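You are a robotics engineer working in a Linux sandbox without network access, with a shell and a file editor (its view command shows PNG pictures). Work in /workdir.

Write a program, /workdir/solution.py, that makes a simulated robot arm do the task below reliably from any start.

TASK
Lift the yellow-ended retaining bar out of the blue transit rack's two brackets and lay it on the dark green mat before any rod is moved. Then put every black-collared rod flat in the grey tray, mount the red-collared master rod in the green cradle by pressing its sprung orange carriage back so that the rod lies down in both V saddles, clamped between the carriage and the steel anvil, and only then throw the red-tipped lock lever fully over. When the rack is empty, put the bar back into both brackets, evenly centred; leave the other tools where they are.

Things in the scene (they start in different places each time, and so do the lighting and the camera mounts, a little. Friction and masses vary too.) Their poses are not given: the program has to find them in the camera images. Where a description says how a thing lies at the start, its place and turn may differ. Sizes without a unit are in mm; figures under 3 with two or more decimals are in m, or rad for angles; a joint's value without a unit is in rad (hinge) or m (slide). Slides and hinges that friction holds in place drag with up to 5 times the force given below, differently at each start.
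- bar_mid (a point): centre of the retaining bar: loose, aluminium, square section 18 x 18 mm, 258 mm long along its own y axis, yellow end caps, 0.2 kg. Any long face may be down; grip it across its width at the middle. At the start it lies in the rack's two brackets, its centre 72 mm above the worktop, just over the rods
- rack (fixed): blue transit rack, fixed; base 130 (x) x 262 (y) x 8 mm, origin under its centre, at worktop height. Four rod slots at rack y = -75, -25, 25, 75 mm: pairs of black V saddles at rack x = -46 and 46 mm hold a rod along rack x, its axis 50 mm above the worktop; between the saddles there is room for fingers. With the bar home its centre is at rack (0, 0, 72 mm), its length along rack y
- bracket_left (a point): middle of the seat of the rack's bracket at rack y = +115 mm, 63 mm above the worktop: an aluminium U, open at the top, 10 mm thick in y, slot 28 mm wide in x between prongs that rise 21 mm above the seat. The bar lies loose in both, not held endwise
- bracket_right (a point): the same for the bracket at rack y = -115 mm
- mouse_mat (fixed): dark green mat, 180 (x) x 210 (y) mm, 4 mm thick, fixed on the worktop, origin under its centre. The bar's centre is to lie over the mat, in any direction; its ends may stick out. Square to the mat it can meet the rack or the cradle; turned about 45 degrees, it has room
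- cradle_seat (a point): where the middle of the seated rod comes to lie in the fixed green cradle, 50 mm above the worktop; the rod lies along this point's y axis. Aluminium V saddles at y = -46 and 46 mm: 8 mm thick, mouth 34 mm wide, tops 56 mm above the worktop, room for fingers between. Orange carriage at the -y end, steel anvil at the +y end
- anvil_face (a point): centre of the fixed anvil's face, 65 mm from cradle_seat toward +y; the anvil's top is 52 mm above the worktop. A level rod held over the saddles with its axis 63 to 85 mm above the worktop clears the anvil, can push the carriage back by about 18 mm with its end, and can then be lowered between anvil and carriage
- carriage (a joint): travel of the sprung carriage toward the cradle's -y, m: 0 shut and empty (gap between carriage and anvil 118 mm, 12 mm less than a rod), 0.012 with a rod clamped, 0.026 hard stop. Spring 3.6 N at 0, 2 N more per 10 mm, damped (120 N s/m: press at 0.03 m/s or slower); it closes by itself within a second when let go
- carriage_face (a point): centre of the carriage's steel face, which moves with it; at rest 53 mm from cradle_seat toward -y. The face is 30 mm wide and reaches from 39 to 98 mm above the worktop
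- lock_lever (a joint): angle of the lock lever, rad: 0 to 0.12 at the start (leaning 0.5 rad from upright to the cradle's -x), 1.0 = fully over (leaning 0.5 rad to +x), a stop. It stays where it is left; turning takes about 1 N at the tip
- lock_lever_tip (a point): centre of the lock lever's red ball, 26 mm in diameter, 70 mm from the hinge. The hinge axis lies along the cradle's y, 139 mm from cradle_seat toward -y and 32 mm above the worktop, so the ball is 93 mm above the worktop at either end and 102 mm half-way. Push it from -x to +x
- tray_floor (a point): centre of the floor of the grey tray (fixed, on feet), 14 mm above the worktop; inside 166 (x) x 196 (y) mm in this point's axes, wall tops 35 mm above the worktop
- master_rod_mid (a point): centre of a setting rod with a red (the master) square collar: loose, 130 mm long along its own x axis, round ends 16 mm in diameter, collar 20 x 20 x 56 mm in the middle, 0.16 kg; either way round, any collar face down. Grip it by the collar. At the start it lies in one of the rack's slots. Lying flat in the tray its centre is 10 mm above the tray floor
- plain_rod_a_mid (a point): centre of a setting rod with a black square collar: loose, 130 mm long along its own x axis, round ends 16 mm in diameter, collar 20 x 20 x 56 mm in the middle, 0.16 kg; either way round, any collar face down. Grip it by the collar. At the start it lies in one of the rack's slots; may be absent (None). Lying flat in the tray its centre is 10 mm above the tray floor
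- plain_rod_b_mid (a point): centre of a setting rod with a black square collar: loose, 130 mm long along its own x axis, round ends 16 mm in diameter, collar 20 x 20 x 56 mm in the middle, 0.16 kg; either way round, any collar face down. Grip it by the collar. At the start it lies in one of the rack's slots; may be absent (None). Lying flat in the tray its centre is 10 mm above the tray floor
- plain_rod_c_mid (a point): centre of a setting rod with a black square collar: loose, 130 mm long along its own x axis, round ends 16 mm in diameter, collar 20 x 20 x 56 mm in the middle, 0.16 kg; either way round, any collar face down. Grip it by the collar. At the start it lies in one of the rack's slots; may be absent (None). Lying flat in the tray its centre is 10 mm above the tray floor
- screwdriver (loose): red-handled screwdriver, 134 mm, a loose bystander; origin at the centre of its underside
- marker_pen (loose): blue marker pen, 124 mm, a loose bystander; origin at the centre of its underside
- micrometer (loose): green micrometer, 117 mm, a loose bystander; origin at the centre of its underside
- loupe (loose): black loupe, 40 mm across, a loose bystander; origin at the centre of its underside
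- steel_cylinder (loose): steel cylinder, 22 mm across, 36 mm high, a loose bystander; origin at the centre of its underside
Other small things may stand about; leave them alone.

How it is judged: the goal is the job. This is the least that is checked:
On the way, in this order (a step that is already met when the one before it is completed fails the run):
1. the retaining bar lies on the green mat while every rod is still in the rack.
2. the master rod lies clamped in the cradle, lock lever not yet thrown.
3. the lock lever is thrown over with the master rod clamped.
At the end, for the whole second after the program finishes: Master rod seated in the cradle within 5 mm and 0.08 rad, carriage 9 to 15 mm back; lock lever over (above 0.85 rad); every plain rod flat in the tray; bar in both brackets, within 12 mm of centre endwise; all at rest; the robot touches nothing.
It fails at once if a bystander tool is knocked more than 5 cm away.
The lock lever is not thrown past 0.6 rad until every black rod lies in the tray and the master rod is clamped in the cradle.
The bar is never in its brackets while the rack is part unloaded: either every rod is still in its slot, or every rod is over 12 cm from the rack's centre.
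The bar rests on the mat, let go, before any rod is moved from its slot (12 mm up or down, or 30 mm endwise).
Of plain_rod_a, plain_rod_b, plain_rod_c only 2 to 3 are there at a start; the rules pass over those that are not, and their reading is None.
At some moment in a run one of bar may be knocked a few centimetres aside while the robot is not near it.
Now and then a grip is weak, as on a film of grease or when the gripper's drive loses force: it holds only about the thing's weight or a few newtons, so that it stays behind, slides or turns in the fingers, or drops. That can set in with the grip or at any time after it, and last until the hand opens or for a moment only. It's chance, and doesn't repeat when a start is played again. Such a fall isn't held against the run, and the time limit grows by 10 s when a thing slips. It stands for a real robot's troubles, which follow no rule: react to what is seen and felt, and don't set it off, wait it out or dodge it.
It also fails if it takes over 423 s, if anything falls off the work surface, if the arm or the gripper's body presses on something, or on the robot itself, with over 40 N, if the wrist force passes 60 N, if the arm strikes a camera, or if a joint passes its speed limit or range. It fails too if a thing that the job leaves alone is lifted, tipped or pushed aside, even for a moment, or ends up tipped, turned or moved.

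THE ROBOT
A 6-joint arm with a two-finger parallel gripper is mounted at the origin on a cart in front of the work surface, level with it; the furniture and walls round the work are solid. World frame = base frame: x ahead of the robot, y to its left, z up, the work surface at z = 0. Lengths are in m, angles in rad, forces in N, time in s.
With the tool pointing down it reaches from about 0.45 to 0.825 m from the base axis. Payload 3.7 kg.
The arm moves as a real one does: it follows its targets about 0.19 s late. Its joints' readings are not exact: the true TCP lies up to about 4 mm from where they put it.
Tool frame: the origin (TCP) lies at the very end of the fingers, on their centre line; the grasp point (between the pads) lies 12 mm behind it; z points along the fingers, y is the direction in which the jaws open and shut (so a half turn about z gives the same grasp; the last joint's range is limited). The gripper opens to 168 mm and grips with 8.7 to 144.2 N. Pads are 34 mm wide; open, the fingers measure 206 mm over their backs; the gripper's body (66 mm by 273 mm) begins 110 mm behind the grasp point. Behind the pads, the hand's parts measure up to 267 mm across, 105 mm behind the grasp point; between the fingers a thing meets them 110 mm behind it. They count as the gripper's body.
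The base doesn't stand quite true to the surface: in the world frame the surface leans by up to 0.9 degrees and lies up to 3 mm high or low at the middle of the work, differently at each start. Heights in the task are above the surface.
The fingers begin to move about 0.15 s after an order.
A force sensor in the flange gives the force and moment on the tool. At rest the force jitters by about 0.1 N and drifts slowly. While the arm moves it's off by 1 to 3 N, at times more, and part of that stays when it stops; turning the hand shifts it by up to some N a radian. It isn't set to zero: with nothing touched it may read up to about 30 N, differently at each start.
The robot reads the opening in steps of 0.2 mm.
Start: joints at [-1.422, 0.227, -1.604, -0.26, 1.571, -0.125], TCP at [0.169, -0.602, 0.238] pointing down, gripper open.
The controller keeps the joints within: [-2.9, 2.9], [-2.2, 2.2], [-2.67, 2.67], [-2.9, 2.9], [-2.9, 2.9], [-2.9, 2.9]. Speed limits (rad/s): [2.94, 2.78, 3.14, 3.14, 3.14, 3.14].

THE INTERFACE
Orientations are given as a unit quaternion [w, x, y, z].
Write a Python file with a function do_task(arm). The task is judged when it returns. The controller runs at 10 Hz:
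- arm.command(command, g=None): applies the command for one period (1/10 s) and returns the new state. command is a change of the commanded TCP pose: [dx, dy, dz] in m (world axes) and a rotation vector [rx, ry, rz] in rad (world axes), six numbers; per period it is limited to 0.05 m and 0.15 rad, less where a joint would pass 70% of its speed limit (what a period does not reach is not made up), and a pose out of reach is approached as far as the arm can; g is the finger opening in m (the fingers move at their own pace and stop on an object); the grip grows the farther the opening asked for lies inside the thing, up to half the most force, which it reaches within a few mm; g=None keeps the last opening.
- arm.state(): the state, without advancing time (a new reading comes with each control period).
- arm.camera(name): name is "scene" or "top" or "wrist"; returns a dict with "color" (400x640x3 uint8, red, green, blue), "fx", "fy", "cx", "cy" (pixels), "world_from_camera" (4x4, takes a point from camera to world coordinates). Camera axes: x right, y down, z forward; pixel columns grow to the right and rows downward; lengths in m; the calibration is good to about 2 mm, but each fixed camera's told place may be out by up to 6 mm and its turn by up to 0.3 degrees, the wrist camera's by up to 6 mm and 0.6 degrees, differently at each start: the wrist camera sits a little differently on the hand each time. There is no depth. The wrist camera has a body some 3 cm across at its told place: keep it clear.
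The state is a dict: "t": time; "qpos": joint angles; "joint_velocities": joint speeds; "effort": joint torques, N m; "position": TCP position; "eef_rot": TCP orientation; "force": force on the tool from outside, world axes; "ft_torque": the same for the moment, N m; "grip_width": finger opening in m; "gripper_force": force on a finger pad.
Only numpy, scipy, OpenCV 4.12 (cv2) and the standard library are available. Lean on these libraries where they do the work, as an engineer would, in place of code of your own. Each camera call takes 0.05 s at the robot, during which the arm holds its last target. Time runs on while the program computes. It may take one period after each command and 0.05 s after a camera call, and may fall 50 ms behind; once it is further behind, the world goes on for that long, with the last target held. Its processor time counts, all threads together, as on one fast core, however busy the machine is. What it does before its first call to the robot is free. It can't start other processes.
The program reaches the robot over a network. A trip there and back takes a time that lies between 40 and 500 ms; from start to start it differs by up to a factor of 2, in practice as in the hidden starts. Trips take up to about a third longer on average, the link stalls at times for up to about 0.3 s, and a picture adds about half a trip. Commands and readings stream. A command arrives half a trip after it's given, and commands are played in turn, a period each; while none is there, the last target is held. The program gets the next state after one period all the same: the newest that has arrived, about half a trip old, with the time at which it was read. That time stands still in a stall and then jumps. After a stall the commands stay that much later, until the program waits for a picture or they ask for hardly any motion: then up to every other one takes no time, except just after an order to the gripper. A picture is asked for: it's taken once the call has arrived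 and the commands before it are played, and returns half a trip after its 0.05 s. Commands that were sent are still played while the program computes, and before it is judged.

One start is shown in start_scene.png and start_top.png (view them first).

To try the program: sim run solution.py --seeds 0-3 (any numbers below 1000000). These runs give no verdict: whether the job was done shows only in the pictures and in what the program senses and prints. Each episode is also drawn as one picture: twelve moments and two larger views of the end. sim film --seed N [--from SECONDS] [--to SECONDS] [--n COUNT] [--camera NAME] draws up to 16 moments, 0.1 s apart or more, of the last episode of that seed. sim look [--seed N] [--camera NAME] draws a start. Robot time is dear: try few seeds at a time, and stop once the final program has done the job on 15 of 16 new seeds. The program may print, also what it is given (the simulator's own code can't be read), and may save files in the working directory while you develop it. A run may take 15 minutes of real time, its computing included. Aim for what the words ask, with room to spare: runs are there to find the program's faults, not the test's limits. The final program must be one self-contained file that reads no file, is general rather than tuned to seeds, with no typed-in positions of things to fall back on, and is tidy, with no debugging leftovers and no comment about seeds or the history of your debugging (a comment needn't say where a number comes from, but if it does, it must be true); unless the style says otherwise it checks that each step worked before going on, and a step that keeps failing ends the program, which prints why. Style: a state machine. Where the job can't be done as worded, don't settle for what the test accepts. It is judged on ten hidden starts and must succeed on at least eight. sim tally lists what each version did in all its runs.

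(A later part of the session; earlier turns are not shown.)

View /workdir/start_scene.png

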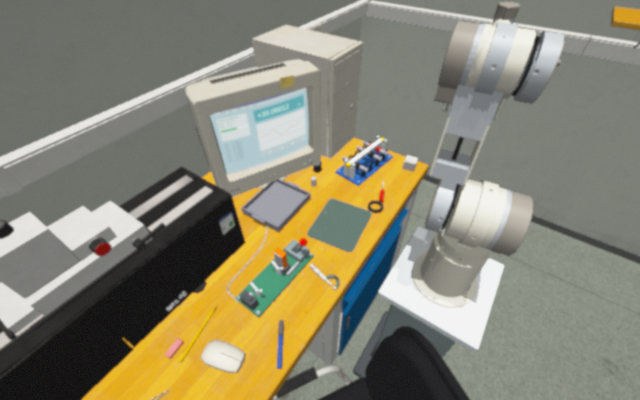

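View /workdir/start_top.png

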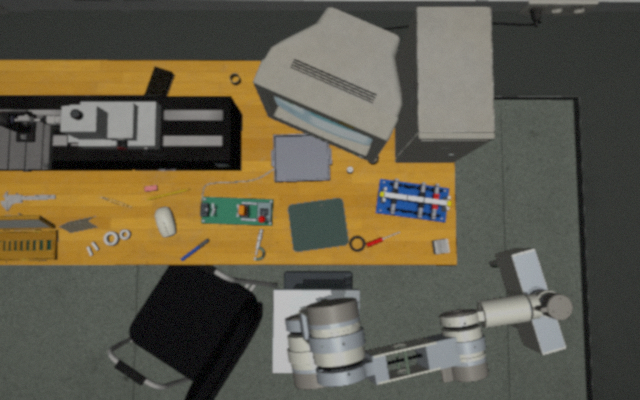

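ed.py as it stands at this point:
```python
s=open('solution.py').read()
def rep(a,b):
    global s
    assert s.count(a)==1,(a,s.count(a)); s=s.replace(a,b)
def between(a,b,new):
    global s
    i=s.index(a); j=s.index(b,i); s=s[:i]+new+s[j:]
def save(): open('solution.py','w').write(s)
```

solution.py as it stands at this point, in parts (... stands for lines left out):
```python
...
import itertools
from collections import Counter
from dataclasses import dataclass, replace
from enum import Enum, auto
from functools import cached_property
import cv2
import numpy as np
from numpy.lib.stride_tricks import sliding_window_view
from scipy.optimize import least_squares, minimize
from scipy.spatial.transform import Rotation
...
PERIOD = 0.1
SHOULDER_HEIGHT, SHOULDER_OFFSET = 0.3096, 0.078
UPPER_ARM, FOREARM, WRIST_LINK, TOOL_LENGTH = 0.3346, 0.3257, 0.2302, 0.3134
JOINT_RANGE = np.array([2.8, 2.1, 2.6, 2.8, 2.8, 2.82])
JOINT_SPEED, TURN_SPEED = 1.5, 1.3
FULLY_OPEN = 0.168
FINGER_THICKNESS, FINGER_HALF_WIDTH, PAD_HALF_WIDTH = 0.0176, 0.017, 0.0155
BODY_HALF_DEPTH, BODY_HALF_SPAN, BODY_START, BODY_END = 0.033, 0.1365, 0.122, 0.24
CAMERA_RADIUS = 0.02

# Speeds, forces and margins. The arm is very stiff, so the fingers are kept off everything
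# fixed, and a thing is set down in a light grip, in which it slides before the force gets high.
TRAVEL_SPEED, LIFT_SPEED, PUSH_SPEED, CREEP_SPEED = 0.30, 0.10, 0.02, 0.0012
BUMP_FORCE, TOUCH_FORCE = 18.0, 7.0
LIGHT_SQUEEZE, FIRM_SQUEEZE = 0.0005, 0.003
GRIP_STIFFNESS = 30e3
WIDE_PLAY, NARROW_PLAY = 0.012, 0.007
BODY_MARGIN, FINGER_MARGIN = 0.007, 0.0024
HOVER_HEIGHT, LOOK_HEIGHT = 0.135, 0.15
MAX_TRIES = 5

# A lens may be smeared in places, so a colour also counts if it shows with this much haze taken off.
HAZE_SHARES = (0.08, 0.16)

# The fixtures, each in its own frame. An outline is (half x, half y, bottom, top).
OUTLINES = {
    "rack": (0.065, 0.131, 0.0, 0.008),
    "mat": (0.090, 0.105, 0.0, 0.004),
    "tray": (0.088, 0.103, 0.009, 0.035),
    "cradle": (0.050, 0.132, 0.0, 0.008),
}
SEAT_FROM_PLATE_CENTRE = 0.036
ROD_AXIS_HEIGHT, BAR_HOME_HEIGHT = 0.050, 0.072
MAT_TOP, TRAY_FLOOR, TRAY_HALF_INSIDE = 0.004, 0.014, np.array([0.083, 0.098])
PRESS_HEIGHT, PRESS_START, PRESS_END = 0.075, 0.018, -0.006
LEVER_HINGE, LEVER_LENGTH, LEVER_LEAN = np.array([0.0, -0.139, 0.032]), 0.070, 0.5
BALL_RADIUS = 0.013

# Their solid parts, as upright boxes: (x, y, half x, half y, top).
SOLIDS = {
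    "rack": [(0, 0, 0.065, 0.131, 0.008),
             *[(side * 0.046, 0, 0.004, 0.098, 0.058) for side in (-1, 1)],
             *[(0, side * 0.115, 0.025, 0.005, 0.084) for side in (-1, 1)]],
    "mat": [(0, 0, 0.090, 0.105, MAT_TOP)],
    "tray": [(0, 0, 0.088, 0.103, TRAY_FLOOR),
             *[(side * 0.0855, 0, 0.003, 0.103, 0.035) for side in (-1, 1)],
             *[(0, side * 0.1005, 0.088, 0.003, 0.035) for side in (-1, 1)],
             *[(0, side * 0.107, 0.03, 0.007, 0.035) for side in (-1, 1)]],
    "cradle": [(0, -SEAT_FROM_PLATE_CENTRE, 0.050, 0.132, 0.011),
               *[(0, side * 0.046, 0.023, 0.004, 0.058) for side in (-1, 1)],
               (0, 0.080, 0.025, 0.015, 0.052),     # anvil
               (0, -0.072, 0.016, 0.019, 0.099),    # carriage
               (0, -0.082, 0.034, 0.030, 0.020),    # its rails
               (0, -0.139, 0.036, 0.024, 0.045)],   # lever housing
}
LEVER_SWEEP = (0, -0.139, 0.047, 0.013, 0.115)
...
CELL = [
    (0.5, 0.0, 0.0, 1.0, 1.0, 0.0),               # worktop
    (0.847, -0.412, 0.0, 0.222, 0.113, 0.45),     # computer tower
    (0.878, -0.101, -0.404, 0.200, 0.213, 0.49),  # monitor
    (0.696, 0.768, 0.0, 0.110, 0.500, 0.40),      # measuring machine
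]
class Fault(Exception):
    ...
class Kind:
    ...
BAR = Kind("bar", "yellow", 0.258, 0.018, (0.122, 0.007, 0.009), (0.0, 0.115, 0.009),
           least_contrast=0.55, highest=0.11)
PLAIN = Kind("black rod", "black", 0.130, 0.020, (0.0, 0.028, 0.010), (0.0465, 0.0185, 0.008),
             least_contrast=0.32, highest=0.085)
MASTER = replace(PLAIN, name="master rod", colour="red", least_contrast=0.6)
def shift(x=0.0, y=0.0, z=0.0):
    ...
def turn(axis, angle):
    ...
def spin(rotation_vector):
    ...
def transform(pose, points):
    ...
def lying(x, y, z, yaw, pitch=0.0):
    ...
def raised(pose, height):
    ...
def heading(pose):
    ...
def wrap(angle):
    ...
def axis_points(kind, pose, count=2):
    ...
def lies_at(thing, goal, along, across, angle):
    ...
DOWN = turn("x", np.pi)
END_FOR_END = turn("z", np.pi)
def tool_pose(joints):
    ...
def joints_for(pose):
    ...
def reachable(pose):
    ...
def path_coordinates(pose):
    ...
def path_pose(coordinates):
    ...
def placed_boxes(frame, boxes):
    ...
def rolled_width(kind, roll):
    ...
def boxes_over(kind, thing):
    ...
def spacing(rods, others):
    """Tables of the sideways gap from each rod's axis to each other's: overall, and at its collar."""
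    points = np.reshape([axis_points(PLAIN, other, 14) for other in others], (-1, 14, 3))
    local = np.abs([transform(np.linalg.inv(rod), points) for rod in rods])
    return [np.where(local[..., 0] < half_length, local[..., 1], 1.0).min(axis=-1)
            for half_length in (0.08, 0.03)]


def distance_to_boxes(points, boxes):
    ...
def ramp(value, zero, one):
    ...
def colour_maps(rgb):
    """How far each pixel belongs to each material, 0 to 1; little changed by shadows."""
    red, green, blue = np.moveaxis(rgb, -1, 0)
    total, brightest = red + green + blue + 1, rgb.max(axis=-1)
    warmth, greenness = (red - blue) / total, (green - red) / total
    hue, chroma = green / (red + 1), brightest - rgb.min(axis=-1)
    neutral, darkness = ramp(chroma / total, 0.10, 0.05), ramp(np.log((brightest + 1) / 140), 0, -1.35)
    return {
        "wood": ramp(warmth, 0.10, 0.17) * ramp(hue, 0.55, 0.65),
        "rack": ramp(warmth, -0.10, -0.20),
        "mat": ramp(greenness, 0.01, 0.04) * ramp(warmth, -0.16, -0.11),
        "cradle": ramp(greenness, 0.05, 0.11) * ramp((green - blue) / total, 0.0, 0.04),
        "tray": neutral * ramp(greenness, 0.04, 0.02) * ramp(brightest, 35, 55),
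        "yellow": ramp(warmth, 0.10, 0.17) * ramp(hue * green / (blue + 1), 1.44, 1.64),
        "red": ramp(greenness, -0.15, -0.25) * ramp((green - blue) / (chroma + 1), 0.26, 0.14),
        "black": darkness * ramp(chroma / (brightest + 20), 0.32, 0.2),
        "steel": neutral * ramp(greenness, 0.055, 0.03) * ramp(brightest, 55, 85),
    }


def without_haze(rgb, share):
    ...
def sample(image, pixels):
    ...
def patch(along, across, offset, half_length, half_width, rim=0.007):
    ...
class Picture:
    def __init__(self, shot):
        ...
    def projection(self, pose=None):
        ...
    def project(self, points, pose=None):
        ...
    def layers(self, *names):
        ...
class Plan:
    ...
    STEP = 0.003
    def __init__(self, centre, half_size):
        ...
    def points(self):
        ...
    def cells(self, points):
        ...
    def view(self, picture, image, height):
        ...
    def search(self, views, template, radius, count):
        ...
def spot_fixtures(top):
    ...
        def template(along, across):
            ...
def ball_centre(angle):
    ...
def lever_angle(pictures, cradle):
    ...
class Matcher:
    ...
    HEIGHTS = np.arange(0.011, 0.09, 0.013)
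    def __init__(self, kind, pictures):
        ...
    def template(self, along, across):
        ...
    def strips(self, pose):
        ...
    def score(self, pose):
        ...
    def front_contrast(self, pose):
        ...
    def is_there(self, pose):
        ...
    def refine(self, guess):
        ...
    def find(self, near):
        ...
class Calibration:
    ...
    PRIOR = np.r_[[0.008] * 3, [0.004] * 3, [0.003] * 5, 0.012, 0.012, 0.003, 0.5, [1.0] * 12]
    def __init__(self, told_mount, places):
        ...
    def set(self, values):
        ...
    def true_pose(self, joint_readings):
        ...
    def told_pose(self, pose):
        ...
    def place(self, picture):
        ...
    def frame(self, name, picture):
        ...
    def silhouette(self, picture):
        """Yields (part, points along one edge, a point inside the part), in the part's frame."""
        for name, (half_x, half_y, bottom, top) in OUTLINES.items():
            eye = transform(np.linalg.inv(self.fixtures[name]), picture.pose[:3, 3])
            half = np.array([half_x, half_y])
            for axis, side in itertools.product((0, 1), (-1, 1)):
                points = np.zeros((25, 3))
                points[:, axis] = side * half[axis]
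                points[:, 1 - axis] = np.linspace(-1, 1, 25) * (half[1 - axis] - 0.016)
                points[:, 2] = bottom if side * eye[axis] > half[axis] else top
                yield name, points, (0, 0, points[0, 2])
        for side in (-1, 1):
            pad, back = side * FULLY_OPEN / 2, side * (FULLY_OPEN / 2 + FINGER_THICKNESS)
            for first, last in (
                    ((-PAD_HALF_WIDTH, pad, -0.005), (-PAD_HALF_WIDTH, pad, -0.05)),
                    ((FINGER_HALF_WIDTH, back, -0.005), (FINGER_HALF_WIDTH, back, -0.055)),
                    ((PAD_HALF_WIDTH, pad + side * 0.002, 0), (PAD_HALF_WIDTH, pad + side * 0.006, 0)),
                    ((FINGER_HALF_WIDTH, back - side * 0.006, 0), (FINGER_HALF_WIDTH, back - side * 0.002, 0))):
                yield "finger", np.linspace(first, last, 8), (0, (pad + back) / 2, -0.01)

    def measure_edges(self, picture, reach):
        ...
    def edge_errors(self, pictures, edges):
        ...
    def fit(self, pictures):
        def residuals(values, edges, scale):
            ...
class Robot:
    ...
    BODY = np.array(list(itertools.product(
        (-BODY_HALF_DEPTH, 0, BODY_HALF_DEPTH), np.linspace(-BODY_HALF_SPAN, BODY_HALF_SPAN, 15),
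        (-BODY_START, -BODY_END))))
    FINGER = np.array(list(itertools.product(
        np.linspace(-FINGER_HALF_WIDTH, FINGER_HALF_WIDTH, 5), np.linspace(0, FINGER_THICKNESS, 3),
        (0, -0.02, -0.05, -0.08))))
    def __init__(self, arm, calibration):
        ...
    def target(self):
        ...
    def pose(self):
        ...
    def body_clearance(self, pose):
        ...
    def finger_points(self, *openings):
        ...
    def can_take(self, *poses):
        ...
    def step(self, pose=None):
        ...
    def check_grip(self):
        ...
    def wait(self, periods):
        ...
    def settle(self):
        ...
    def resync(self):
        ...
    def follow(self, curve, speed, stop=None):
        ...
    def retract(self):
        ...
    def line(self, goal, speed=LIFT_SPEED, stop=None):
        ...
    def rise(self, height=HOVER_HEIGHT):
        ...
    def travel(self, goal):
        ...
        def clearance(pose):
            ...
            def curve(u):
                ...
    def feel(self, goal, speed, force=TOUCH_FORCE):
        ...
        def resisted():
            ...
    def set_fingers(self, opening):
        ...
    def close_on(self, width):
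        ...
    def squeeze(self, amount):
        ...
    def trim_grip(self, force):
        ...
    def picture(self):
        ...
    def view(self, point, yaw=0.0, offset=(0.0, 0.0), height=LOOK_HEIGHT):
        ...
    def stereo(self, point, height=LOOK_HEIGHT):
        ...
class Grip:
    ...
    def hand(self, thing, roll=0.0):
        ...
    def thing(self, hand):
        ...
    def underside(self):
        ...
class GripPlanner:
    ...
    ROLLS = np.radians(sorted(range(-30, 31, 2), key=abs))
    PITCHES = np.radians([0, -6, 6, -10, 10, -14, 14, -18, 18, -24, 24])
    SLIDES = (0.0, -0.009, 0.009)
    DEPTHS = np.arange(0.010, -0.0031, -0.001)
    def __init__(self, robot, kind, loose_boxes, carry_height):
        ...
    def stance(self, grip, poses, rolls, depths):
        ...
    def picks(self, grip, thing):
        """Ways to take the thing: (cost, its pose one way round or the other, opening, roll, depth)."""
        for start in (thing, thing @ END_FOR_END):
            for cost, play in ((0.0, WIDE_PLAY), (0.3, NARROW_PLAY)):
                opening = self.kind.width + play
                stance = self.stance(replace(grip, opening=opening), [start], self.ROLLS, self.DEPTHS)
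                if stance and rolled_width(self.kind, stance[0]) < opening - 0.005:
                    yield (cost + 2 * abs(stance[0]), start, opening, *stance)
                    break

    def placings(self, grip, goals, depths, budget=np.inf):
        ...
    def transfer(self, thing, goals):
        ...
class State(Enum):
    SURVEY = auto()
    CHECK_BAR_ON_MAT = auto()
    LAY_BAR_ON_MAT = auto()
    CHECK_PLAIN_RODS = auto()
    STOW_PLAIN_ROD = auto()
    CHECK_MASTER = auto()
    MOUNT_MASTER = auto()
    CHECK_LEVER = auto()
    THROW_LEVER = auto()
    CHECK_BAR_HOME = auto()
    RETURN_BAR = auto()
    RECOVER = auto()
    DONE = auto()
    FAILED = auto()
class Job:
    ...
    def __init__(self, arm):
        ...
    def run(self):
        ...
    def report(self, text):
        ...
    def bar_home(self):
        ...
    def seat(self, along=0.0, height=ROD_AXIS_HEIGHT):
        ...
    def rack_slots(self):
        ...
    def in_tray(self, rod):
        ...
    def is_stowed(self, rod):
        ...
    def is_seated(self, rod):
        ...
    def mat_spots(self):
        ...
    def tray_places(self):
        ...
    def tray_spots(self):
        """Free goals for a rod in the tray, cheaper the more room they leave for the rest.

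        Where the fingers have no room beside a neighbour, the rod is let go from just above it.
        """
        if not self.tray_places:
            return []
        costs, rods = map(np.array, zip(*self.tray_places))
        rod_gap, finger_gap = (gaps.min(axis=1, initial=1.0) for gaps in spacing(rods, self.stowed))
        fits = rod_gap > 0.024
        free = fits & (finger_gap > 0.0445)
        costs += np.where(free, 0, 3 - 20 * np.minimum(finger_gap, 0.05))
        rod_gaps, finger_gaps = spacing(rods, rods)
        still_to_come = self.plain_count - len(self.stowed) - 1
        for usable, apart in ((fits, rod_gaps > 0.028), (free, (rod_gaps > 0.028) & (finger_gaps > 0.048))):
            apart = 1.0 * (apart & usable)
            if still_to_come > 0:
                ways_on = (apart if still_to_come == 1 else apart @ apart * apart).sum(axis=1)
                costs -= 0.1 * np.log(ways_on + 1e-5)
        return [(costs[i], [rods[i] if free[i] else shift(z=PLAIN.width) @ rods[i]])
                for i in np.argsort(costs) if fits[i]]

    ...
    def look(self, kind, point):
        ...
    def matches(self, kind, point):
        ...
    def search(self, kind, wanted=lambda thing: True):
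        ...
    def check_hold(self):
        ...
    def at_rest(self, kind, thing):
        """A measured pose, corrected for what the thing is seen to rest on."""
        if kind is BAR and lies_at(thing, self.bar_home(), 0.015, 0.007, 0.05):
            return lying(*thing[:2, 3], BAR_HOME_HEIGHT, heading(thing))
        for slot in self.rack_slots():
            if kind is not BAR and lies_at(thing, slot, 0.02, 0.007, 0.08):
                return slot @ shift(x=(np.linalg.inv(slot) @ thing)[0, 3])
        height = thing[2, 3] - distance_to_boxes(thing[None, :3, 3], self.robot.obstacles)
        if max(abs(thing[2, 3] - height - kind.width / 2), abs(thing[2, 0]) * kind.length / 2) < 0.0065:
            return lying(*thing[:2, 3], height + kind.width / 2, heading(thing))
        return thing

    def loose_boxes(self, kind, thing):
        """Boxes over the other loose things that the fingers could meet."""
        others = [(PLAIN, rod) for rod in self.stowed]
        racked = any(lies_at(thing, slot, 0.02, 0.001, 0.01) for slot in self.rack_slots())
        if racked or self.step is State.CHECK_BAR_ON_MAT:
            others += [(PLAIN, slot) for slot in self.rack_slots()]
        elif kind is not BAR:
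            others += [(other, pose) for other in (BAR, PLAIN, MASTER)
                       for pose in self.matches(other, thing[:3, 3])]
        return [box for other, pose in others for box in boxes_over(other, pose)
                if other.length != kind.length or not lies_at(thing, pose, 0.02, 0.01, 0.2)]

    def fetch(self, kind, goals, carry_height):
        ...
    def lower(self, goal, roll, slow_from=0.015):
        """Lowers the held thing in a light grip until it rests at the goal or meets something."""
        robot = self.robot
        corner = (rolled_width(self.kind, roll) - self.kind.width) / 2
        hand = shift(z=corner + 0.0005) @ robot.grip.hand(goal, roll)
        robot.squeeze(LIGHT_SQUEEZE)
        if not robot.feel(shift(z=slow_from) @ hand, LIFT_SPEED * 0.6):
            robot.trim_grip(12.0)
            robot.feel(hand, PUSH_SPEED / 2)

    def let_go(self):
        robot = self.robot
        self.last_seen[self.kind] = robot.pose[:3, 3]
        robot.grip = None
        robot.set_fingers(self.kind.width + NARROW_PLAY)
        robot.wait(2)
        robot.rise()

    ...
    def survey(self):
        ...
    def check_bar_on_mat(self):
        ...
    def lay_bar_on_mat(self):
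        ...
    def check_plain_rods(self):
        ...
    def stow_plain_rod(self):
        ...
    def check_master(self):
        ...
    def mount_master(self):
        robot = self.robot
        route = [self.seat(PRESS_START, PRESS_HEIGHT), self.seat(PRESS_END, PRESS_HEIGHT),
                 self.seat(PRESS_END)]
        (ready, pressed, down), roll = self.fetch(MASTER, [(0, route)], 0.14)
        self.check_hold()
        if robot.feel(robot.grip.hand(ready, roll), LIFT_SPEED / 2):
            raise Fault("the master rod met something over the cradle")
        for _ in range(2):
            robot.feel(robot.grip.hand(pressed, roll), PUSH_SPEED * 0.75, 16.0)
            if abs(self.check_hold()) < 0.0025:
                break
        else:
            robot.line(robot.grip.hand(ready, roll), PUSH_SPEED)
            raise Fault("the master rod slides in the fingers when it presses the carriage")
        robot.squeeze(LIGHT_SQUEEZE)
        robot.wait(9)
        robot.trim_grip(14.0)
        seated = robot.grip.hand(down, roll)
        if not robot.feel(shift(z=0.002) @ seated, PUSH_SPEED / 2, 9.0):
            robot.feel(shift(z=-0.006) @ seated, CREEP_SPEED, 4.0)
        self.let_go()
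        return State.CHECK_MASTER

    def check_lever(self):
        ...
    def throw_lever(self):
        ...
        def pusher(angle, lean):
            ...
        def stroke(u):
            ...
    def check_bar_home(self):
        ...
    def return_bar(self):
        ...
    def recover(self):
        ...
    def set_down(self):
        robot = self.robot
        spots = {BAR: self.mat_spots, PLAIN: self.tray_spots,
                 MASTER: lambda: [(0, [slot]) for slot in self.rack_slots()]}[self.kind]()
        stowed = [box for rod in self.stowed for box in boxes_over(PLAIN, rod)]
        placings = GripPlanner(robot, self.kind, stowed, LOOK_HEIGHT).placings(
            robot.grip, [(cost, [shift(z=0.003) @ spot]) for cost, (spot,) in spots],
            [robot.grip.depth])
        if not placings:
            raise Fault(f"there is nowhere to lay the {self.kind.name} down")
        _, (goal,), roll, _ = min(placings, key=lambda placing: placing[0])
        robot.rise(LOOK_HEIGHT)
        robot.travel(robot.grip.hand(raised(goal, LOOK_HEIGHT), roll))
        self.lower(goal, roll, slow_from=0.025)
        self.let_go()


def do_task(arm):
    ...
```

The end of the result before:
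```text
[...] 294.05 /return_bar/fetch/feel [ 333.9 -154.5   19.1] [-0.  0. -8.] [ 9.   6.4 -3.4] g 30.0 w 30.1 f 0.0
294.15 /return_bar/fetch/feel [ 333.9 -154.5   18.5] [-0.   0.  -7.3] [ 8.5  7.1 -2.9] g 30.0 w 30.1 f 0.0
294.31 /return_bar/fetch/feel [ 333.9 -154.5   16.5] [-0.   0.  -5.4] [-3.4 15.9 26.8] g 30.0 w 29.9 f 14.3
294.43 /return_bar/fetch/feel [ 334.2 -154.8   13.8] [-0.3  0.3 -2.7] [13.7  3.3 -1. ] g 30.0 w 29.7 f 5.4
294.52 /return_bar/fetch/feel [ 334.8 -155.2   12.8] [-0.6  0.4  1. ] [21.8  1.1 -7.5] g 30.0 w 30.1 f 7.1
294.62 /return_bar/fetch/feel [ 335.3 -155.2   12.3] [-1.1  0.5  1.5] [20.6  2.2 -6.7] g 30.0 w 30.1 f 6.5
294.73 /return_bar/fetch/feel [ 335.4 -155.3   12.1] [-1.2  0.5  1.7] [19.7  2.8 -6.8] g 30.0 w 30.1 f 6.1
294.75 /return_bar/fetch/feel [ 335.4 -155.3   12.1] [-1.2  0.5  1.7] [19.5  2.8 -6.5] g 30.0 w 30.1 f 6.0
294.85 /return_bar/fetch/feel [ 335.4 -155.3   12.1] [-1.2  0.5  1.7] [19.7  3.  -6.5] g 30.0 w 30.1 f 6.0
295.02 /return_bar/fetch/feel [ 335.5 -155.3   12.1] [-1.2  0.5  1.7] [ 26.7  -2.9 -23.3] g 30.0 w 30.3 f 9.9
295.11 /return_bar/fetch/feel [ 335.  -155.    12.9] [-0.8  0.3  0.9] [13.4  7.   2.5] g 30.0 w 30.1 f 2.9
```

```bash
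cd /workdir; cat > e.py <<'E'
from ed import *
rep("PRESS_END = 0.075,","PRESS_END = 0.078,")
rep("0.30, 0.10, 0.02, 0.0012","0.30, 0.10, 0.02, 0.0014")
rep('''        robot.squeeze(LIGHT_SQUEEZE)
        robot.wait(9)
        robot.trim_grip(14.0)
        seated = robot.grip.hand(down, roll)
        if not robot.feel(shift(z=0.002) @ seated, PUSH_SPEED / 2, 9.0):
            robot.feel(shift(z=-0.006) @ seated, CREEP_SPEED, 4.0)
        self.let_go()
''','''        self.lower_into_saddles(down, roll)
        self.let_go()
''')
rep('''    def let_go(self):''','''    def lower_into_saddles(self, goal, roll):
        """A rod wedges on a saddle's flank, early if it has slipped down, so this ends in a creep."""
        robot, hand = self.robot, self.robot.grip.hand(goal, roll)
        robot.squeeze(LIGHT_SQUEEZE)
        robot.wait(9)
        robot.trim_grip(16.0)
        if not robot.feel(shift(z=0.016) @ hand, PUSH_SPEED / 2, 11.0):
            robot.feel(shift(z=-0.004) @ hand, CREEP_SPEED, 9.0)

    def let_go(self):''')
rep('''        self.lower(goal, roll, slow_from=0.025)
        self.let_go()
''','''        if self.kind is MASTER:
            robot.line(robot.grip.hand(raised(goal, 0.1), roll))
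            self.lower_into_saddles(goal, roll)
        else:
            self.lower(goal, roll, slow_from=0.025)
        self.let_go()
''')
rep('''        return [box for other, pose in others for box in boxes_over(other, pose)
                if other.length != kind.length or not lies_at(thing, pose, 0.02, 0.01, 0.2)]
''','''        boxes = [box for other, pose in others for box in boxes_over(other, pose)
                 if other.length != kind.length or not lies_at(thing, pose, 0.02, 0.01, 0.2)]
        x, y, z = thing[:3, 3]
        if distance_to_boxes(np.array([[x, y, 0.001]]), self.robot.obstacles) > 0:
            # Off the fixtures it may have fallen on a tool, so the fingers stay above its underside.
            boxes.append((x, y, 0.0, 0.06, 0.06, z - 0.005))
        return boxes
''')
save()
E
python e.py; sim tally | tail -2;  OMP_NUM_THREADS=1 python mc.py 0 6 | cut -c1-200
```

```text
version 11, dev.py: 2 runs, on seeds 1,14; peak wrist force 60 N, highest fall 20 mm, largest shift of a thing to be left alone 8 mm
The program as it stands hasn't run.
0 ok 164 0.14 bar p0 d3 r0 y-60 0.4s | [86 0.3s] | bla p-18 d2 r0 y17 0.1s | bla p-18 d2 r0 y27 0.1s | bla p-6 d7 r0 y-3 0.1s | mas p-6 d10 r0 y94 0.0s | bar p10 d1 r16 y-80 0.5s
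1 ok 166 0.14 bar p0 d6 r0 y-60 0.1s | [114 0.3s] | bla p-6 d5 r0 y-6 0.0s | bla p-10 d4 r0 y-6 0.0s | bla p-10 d4 r0 y-6 0.1s | mas p0 d10 r0 y88 0.1s | bar p0 d6 r0 y-85 0.0s
2 ok 163 0.15 bar p0 d6 r0 y-60 0.1s | [325 0.3s] | bla p0 d7 r0 y-4 0.1s | bla p0 d7 r0 y-4 0.0s | bla p0 d7 r0 y26 0.1s | mas p0 d10 r0 y87 0.0s | bar p6 d4 r2 y-82 0.1s
3 ok 164 0.14 bar p0 d4 r0 y-60 0.4s | [110 0.3s] | bla p-6 d5 r0 y28 0.2s | bla p-6 d5 r0 y8 0.0s | bla p-14 d3 r0 y8 0.1s | mas p-6 d10 r0 y-81 0.2s | bar p0 d6 r12 y-84 0.1s
4 ok 163 0.14 bar p0 d0 r0 y-60 0.7s | [204 0.3s] | bla p-6 d5 r0 y9 0.1s | bla p0 d7 r0 y9 0.0s | bla p-10 d4 r0 y9 0.0s | mas p-10 d10 r0 y88 0.2s | bar p0 d4 r20 y-81 0.4s
5 ok 162 0.13 bar p0 d-1 r0 y-60 0.9s | [288 0.2s] | bla p-6 d5 r0 y-9 0.2s | bla p-10 d4 r0 y11 0.0s | bla p-6 d5 r0 y21 0.0s | mas p-10 d10 r0 y-84 0.2s | bar p0 d6 r22 y-89 0.3s
```

```bash
cd /workdir; cat > e.py <<'E'
from ed import *
rep('''# A lens may be smeared in places, so a colour also counts if it shows with this much haze taken off.''','''# A lens may be smeared in places, so a colour also counts if it shows with this much haze removed.''')
rep('''    """Tables of the sideways gap from each rod's axis to each other's: overall, and at its collar."""''','''    """Tables of the sideways gap between the rods' axes and the others': overall, at the collar."""''')
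rep('''    neutral, darkness = ramp(chroma / total, 0.10, 0.05), ramp(np.log((brightest + 1) / 140), 0, -1.35)
''','''    neutral = ramp(chroma / total, 0.10, 0.05)
    darkness = ramp(np.log((brightest + 1) / 140), 0, -1.35)
''')
rep('''            for first, last in (
                    ((-PAD_HALF_WIDTH, pad, -0.005), (-PAD_HALF_WIDTH, pad, -0.05)),
                    ((FINGER_HALF_WIDTH, back, -0.005), (FINGER_HALF_WIDTH, back, -0.055)),
                    ((PAD_HALF_WIDTH, pad + side * 0.002, 0), (PAD_HALF_WIDTH, pad + side * 0.006, 0)),
                    ((FINGER_HALF_WIDTH, back - side * 0.006, 0), (FINGER_HALF_WIDTH, back - side * 0.002, 0))):
                yield "finger", np.linspace(first, last, 8), (0, (pad + back) / 2, -0.01)
''','''            for x, first, last in (
                    (-PAD_HALF_WIDTH, (pad, -0.005), (pad, -0.05)),
                    (FINGER_HALF_WIDTH, (back, -0.005), (back, -0.055)),
                    (PAD_HALF_WIDTH, (pad + side * 0.002, 0), (pad + side * 0.006, 0)),
                    (FINGER_HALF_WIDTH, (back - side * 0.006, 0), (back - side * 0.002, 0))):
                points = np.linspace((x, *first), (x, *last), 8)
                yield "finger", points, (0, (pad + back) / 2, -0.01)
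''')
rep('''        """Ways to take the thing: (cost, its pose one way round or the other, opening, roll, depth)."""''','''        """Ways to take the thing: (cost, its pose either way round, opening, roll, depth)."""''')
rep('''                stance = self.stance(replace(grip, opening=opening), [start], self.ROLLS, self.DEPTHS)
''','''                opened = replace(grip, opening=opening)
                stance = self.stance(opened, [start], self.ROLLS, self.DEPTHS)
''')
rep('''        for usable, apart in ((fits, rod_gaps > 0.028), (free, (rod_gaps > 0.028) & (finger_gaps > 0.048))):
''','''        rods_apart, fingers_apart = rod_gaps > 0.028, finger_gaps > 0.048
        for usable, apart in ((fits, rods_apart), (free, rods_apart & fingers_apart)):
''')
rep('''        if max(abs(thing[2, 3] - height - kind.width / 2), abs(thing[2, 0]) * kind.length / 2) < 0.0065:
            return lying(*thing[:2, 3], height + kind.width / 2, heading(thing))
''','''        height += kind.width / 2
        if max(abs(thing[2, 3] - height), abs(thing[2, 0]) * kind.length / 2) < 0.0065:
            return lying(*thing[:2, 3], height, heading(thing))
''')
rep('''        height = thing[2, 3] - distance_to_boxes(thing[None, :3, 3], self.robot.obstacles)
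        height += kind.width / 2
''','''        gap = distance_to_boxes(thing[None, :3, 3], self.robot.obstacles) - kind.width / 2
        height = thing[2, 3] - gap
''')
rep("max(abs(thing[2, 3] - height), abs","max(abs(gap), abs")
rep("# Off the fixtures it may have fallen on a tool, so the fingers stay above its underside.","# Off the fixtures it may lie on a tool, so the fingers stay well above its underside.")
rep('''"""A rod wedges on a saddle's flank, early if it has slipped down, so this ends in a creep."""''','''"""Ends in a long creep: a rod wedges on a saddle's flank, early if it has slipped down."""''')
save()
E
python e.py; awk 'length>100{print FILENAME": "FNR": "length": "$0}' solution.py; python -m pyflakes solution.py; python - <<'E'
import re,collections
s=open('/workdir/solution.py').read();c=collections.Counter(re.findall(r'[A-Za-z_]\w*',s))
print([n for n in re.findall(r'def (\w+)',s)+re.findall(r'\b([A-Z_]{3,})\b',s) if c[n]==1])
E
cat solution.py hook.py > dev.py; time sim run dev.py --seeds 1,21,22 2>&1 | cut -c1-170
```

```text
solution.py: 1110: 101:         stations = [rack, mat, tray, cradle, (rack + mat) / 2, (rack + tray) / 2, (mat + cradle) / 2]
['survey', 'check_bar_on_mat', 'lay_bar_on_mat', 'check_plain_rods', 'stow_plain_rod', 'check_master', 'mount_master', 'check_lever', 'throw_lever', 'check_bar_home', 'return_bar', 'recover', 'do_task', 'INTER_AREA', 'WARP_INVERSE_MAP', 'TM_CCORR', 'MORPH_ELLIPSE', 'TCP']
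seed 1: ran (249.14 s, 16.62 s of it while the program computed)
  peaks (forces smoothed over 0.04 s; joint_speed as a share of its limit): {'wrist_N': 31.73, 'joint_speed': 0.44}
  printed:
    d/r_c20a0
       2.6 s  SURVEY
          cal [  3.598    3.501    3.8676   3.2522  -2.2041  -0.3292  -3.582    3.1719   1.334   -2.0091   5.8167   0.566   -9.8455   0.3344 277.8336] 
          [ 0.4735 -0.3475  0.1283  0.3921 -0.007   0.1342  0.587   0.1203  0.0836  0.4315  0.3067  0.1828]
      27.5 s  CHECK_BAR_ON_MAT
          see bar rack (-0.1,0.4,71.0) yaw -90.0 pitch 1.0 score 1.31
      27.5 s  LAY_BAR_ON_MAT
          plan: hand yaw -83 tilt 0 slide 0.0 goal (407.1,-7.0,13.0) yaw -80.0 pitch 0.0
          closed w 17.8 f 18
          pitch 0 depth 5.0 goalroll -2 w 17.7 f 72
          lowered to 0.9 f 8
      51.5 s  CHECK_BAR_ON_MAT
          see bar mat (-11.3,-13.4,11.7) yaw -93.7 pitch -0.1 score 1.17
      56.9 s  CHECK_PLAIN_RODS
          see black rod rack (1.6,-24.4,50.8) yaw -0.0 pitch 0.3 score 1.00
          see black rod rack (-0.8,-74.9,49.9) yaw 0.3 pitch 1.3 score 0.98
      63.7 s  STOW_PLAIN_ROD
          plan: hand yaw 7 tilt 0 slide 0.0 goal (600.0,61.2,24.0) yaw 4.8 pitch 0.0
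          closed w 20.0 f 19
          pitch 0 depth 7.0 goalroll 0 w 19.8 f 72
          lowered to 0.8 f 9
      88.5 s  CHECK_PLAIN_RODS
          see black rod tray (8.5,-58.5,27.1) yaw 0.1 pitch 1.6 score 0.65
          see black rod rack (-0.9,-74.8,50.2) yaw 0.2 pitch 0.8 score 0.99
     100.7 s  STOW_PLAIN_ROD
          plan: hand yaw 7 tilt 0 slide 0.0 goal (579.9,109.7,24.0) yaw 4.8 pitch 0.0
          closed w 20.0 f 19
          pitch 0 depth 7.0 goalroll 0 w 19.8 f 72
          lowered to 0.6 f 9
     123.5 s  CHECK_PLAIN_RODS
          see black rod tray (-8.4,-9.1,27.1) yaw 0.0 pitch -1.1 score 0.71
          see black rod tray (8.4,-58.5,27.0) yaw 0.1 pitch 1.4 score 0.64
     135.5 s  CHECK_MASTER
          see master rod rack (-3.1,76.0,50.3) yaw -0.1 pitch 0.7 score 1.34
     135.5 s  MOUNT_MASTER
          plan: hand yaw 7 tilt 0 slide 0.0 goal (426.1,336.2,50.0) yaw -79.5 pitch 0.0
          closed w 20.0 f 20
          pitch 0 depth 10.0 goalroll 0 w 19.8 f 60
          slide 0.5
          slide -5.5
          slide 0.0
     182.0 s  CHECK_MASTER
          see master rod seat (-0.3,-1.0,51.7) yaw -90.0 pitch 1.9 score 1.19
     187.3 s  CHECK_LEVER
          see master rod seat (-0.3,-1.0,51.3) yaw -90.1 pitch 1.6 score 1.19
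          lever 0.06
     187.3 s  THROW_LEVER
     203.6 s  CHECK_LEVER
          see master rod seat (-0.3,-0.8,50.9) yaw -90.1 pitch 1.4 score 1.18
          lever 0.98
     208.0 s  CHECK_BAR_HOME
          see bar mat (-11.1,-13.4,11.6) yaw -93.7 pitch -0.4 score 1.17
     215.0 s  RETURN_BAR
          plan: hand yaw -86 tilt 6 slide 0.0 goal (473.5,-347.5,72.0) yaw -82.6 pitch 0.0
          closed w 18.4 f 37
          pitch 0 depth 3.0 goalroll 0 w 18.0 f 70
          slide -1.5
          lowered to 1.2 f 15
     240.9 s  CHECK_BAR_HOME
          see bar rack (1.0,-2.5,70.8) yaw -90.0 pitch -0.2 score 1.36
     246.1 s  DONE
seed 21: ran (276.51 s, 19.33 s of it while the program computed)
  peaks (forces smoothed over 0.04 s; joint_speed as a share of its limit): {'wrist_N': 31.2, 'joint_speed': 0.41}
  printed:
    d/r_68e9d
       2.5 s  SURVEY
          cal [ -0.8023  -4.7712   0.0416   0.4122   0.991    1.5335  -2.952    4.4858   1.8069  -1.2275   5.8118   6.1601 -11.4433  -1.3489 306.2122] 
          [ 0.4819 -0.3522 -0.1293  0.3925 -0.0068  0.1352  0.5989  0.0356  0.098   0.4658  0.2824  0.1089]
      26.9 s  CHECK_BAR_ON_MAT
          see bar rack (-0.4,4.3,71.3) yaw 90.1 pitch -0.2 score 1.27
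      26.9 s  LAY_BAR_ON_MAT
          plan: hand yaw 83 tilt 2 slide 0.0 goal (422.5,-26.8,13.0) yaw 110.0 pitch 0.0
          closed w 18.0 f 24
          pitch 0 depth 6.0 goalroll 0 w 17.7 f 55
          lowered to 2.3 f 8
      51.2 s  CHECK_BAR_ON_MAT
          see bar mat (-37.4,-88.9,11.6) yaw -84.0 pitch -0.3 score 1.32
      57.1 s  CHECK_PLAIN_RODS
          see black rod rack (-2.7,25.2,51.0) yaw -0.0 pitch -0.0 score 0.95
          see black rod rack (-3.3,-75.0,50.7) yaw -0.1 pitch -0.0 score 0.96
          see black rod rack (-2.7,-24.6,50.6) yaw -0.1 pitch 0.5 score 0.92
      64.0 s  STOW_PLAIN_ROD
          plan: hand yaw -7 tilt 0 slide 0.0 goal (601.0,96.1,24.0) yaw 5.6 pitch 0.0
          closed w 20.0 f 19
          pitch 0 depth 7.0 goalroll 0 w 19.8 f 72
          lowered to 0.6 f 9
      86.2 s  CHECK_PLAIN_RODS
          see black rod tray (9.3,60.1,26.2) yaw -0.5 pitch 4.3 score 0.89
          see black rod rack (-3.3,-75.1,50.4) yaw 0.1 pitch 0.4 score 0.97
          see black rod rack (-2.7,-24.6,50.6) yaw -0.0 pitch 0.5 score 0.92
      97.2 s  STOW_PLAIN_ROD
          plan: hand yaw -7 tilt 0 slide 0.0 goal (605.4,51.3,24.0) yaw 5.6 pitch 0.0
          closed w 20.0 f 19
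          pitch 0 depth 7.0 goalroll 0 w 19.6 f 72
          lowered to 2.8 f 8
     119.9 s  CHECK_PLAIN_RODS
          see black rod tray (9.2,60.0,26.9) yaw -0.7 pitch 4.6 score 0.86
          see black rod tray (8.8,15.4,29.1) yaw -0.2 pitch 3.9 score 0.83
          see black rod rack (-3.3,-75.1,50.4) yaw 0.0 pitch 0.3 score 0.97
     131.0 s  STOW_PLAIN_ROD
          plan: hand yaw -7 tilt 6 slide 0.0 goal (595.4,-10.0,24.0) yaw 5.6 pitch 0.0
          closed w 20.0 f 18
          pitch -6 depth 5.0 goalroll 0 w 19.8 f 72
          lowered to 0.6 f 9
     153.4 s  CHECK_PLAIN_RODS
          see black rod tray (9.2,60.0,26.8) yaw -0.4 pitch 4.1 score 0.85
          see black rod tray (8.8,15.4,29.2) yaw -0.5 pitch 4.1 score 0.80
          see black rod tray (-9.0,-43.1,30.8) yaw -0.6 pitch -3.8 score 0.74
     165.1 s  CHECK_MASTER
          see master rod rack (-2.5,75.7,51.5) yaw 0.2 pitch -0.3 score 1.36
     165.1 s  MOUNT_MASTER
          plan: hand yaw -7 tilt 0 slide 0.0 goal (462.5,312.2,50.0) yaw -83.8 pitch 0.0
          closed w 20.0 f 18
          pitch 0 depth 1.0 goalroll 10 w 19.6 f 72
          slide 0.5
          slide 0.0
     209.7 s  CHECK_MASTER
          see master rod seat (-0.6,-0.8,50.2) yaw -90.0 pitch 1.0 score 1.22
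     215.0 s  CHECK_LEVER
          see master rod seat (-0.6,-0.8,50.3) yaw -90.2 pitch 1.0 score 1.22
          lever 0.02
     215.0 s  THROW_LEVER
     231.2 s  CHECK_LEVER
          see master rod seat (-0.6,-0.7,49.8) yaw -90.1 pitch 1.0 score 1.22
          see master rod seat (30.9,-138.4,83.4) yaw -68.9 pitch -31.1 score 0.89
          lever 0.98
     235.9 s  CHECK_BAR_HOME
          see bar mat (-36.8,-88.6,11.8) yaw -84.0 pitch 0.2 score 1.36
     243.4 s  RETURN_BAR
          plan: hand yaw -76 tilt 10 slide 0.0 goal (481.9,-352.2,72.0) yaw -97.4 pitch 0.0
          closed w 17.8 f 18
          pitch 10 depth 3.0 goalroll 2 w 17.7 f 72
          slide -1.5
          lowered to 1.1 f 8
     267.7 s  CHECK_BAR_HOME
          see bar rack (0.5,-2.2,71.6) yaw 90.1 pitch -0.4 score 1.33
     273.4 s  DONE
seed 22: ran (240.32 s, 17.07 s of it while the program computed)
  peaks (forces smoothed over 0.04 s; joint_speed as a share of its limit): {'wrist_N': 30.67, 'joint_speed': 0.45}
  printed:
    d/r_552d9
       2.5 s  SURVEY
          cal [ -4.07    -0.6474   4.4712  -0.7922  -2.4616  -3.0714  -2.9484   3.7183   1.7427  -1.0366   5.5436   3.9486  -4.1067   1.4119 220.2537] 
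          [ 0.4918 -0.3432  0.0407  0.3922 -0.0067  0.1343  0.6013  0.0533 -0.039   0.4731  0.2878  0.0211]
      27.0 s  CHECK_BAR_ON_MAT
          see bar rack (-0.1,4.4,71.0) yaw -90.0 pitch 0.3 score 1.35
      27.0 s  LAY_BAR_ON_MAT
          plan: hand yaw -88 tilt 6 slide 0.0 goal (422.2,-6.7,13.0) yaw -70.0 pitch 0.0
          closed w 18.4 f 43
          pitch 0 depth 6.0 goalroll 0 w 18.2 f 70
          lowered to 0.6 f 16
      51.2 s  CHECK_BAR_ON_MAT
          see bar mat (28.6,-3.8,11.9) yaw -77.6 pitch -0.2 score 1.37
      56.4 s  CHECK_PLAIN_RODS
          see black rod rack (-0.9,75.5,50.3) yaw -0.5 pitch 1.9 score 1.03
          see black rod rack (0.3,-24.7,50.7) yaw -0.1 pitch -0.4 score 0.93
      63.3 s  STOW_PLAIN_ROD
          plan: hand yaw 2 tilt 0 slide 0.0 goal (595.7,113.5,24.0) yaw -2.2 pitch 0.0
          closed w 20.0 f 19
          pitch 0 depth 7.0 goalroll 0 w 19.8 f 38
          lowered to 0.6 f 9
      85.5 s  CHECK_PLAIN_RODS
          see black rod tray (-8.5,58.7,30.2) yaw -0.1 pitch -4.3 score 0.78
          see black rod rack (0.4,-24.7,51.0) yaw -0.1 pitch -0.3 score 0.94
      96.5 s  STOW_PLAIN_ROD
          plan: hand yaw 2 tilt 0 slide 0.0 goal (593.7,63.6,24.0) yaw -2.2 pitch 0.0
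          closed w 20.0 f 18
          pitch 0 depth 7.0 goalroll 0 w 19.8 f 72
          lowered to 0.9 f 9
     118.7 s  CHECK_PLAIN_RODS
          see black rod tray (-8.3,9.6,27.9) yaw -0.5 pitch -4.6 score 0.75
          see black rod tray (-8.5,58.7,30.2) yaw -0.2 pitch -4.3 score 0.76
     129.7 s  CHECK_MASTER
          see master rod rack (2.4,-75.2,51.7) yaw -0.2 pitch -1.1 score 1.34
     129.7 s  MOUNT_MASTER
          plan: hand yaw 2 tilt 0 slide 0.0 goal (472.5,317.8,50.0) yaw 91.2 pitch 0.0
          closed w 20.0 f 19
          pitch 0 depth 10.0 goalroll -14 w 19.8 f 72
          slide 0.0
          slide 0.5
     175.1 s  CHECK_MASTER
          see master rod seat (-0.0,-0.2,49.8) yaw -90.0 pitch 1.0 score 1.22
     180.4 s  CHECK_LEVER
          see master rod seat (-0.1,-0.4,51.1) yaw -90.0 pitch 1.6 score 1.22
          lever 0.07
     180.4 s  THROW_LEVER
     196.3 s  CHECK_LEVER
          see master rod seat (-0.1,-0.1,49.6) yaw -90.0 pitch 0.6 score 1.22
          lever 0.99
     200.8 s  CHECK_BAR_HOME
          see bar mat (28.6,-4.0,11.9) yaw -77.6 pitch -0.4 score 1.37
     207.7 s  RETURN_BAR
          plan: hand yaw -70 tilt 0 slide 0.0 goal (491.8,-343.2,72.0) yaw -87.7 pitch 0.0
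          closed w 17.8 f 18
          pitch 0 depth 6.0 goalroll 6 w 17.7 f 64
          slide -1.0
          lowered to 1.8 f 8
     231.8 s  CHECK_BAR_HOME
          see bar rack (0.4,-1.2,71.1) yaw -90.0 pitch 0.5 score 1.37
     237.2 s  DONE
seed 1 drawn, picture: /workdir/pics/film_19_1.png
seed 21 drawn, picture: /workdir/pics/film_19_21.png
seed 22 drawn, picture: /workdir/pics/film_19_22.png
3 run

real	7m28.460s
user	0m0.027s
sys	0m0.007s
```

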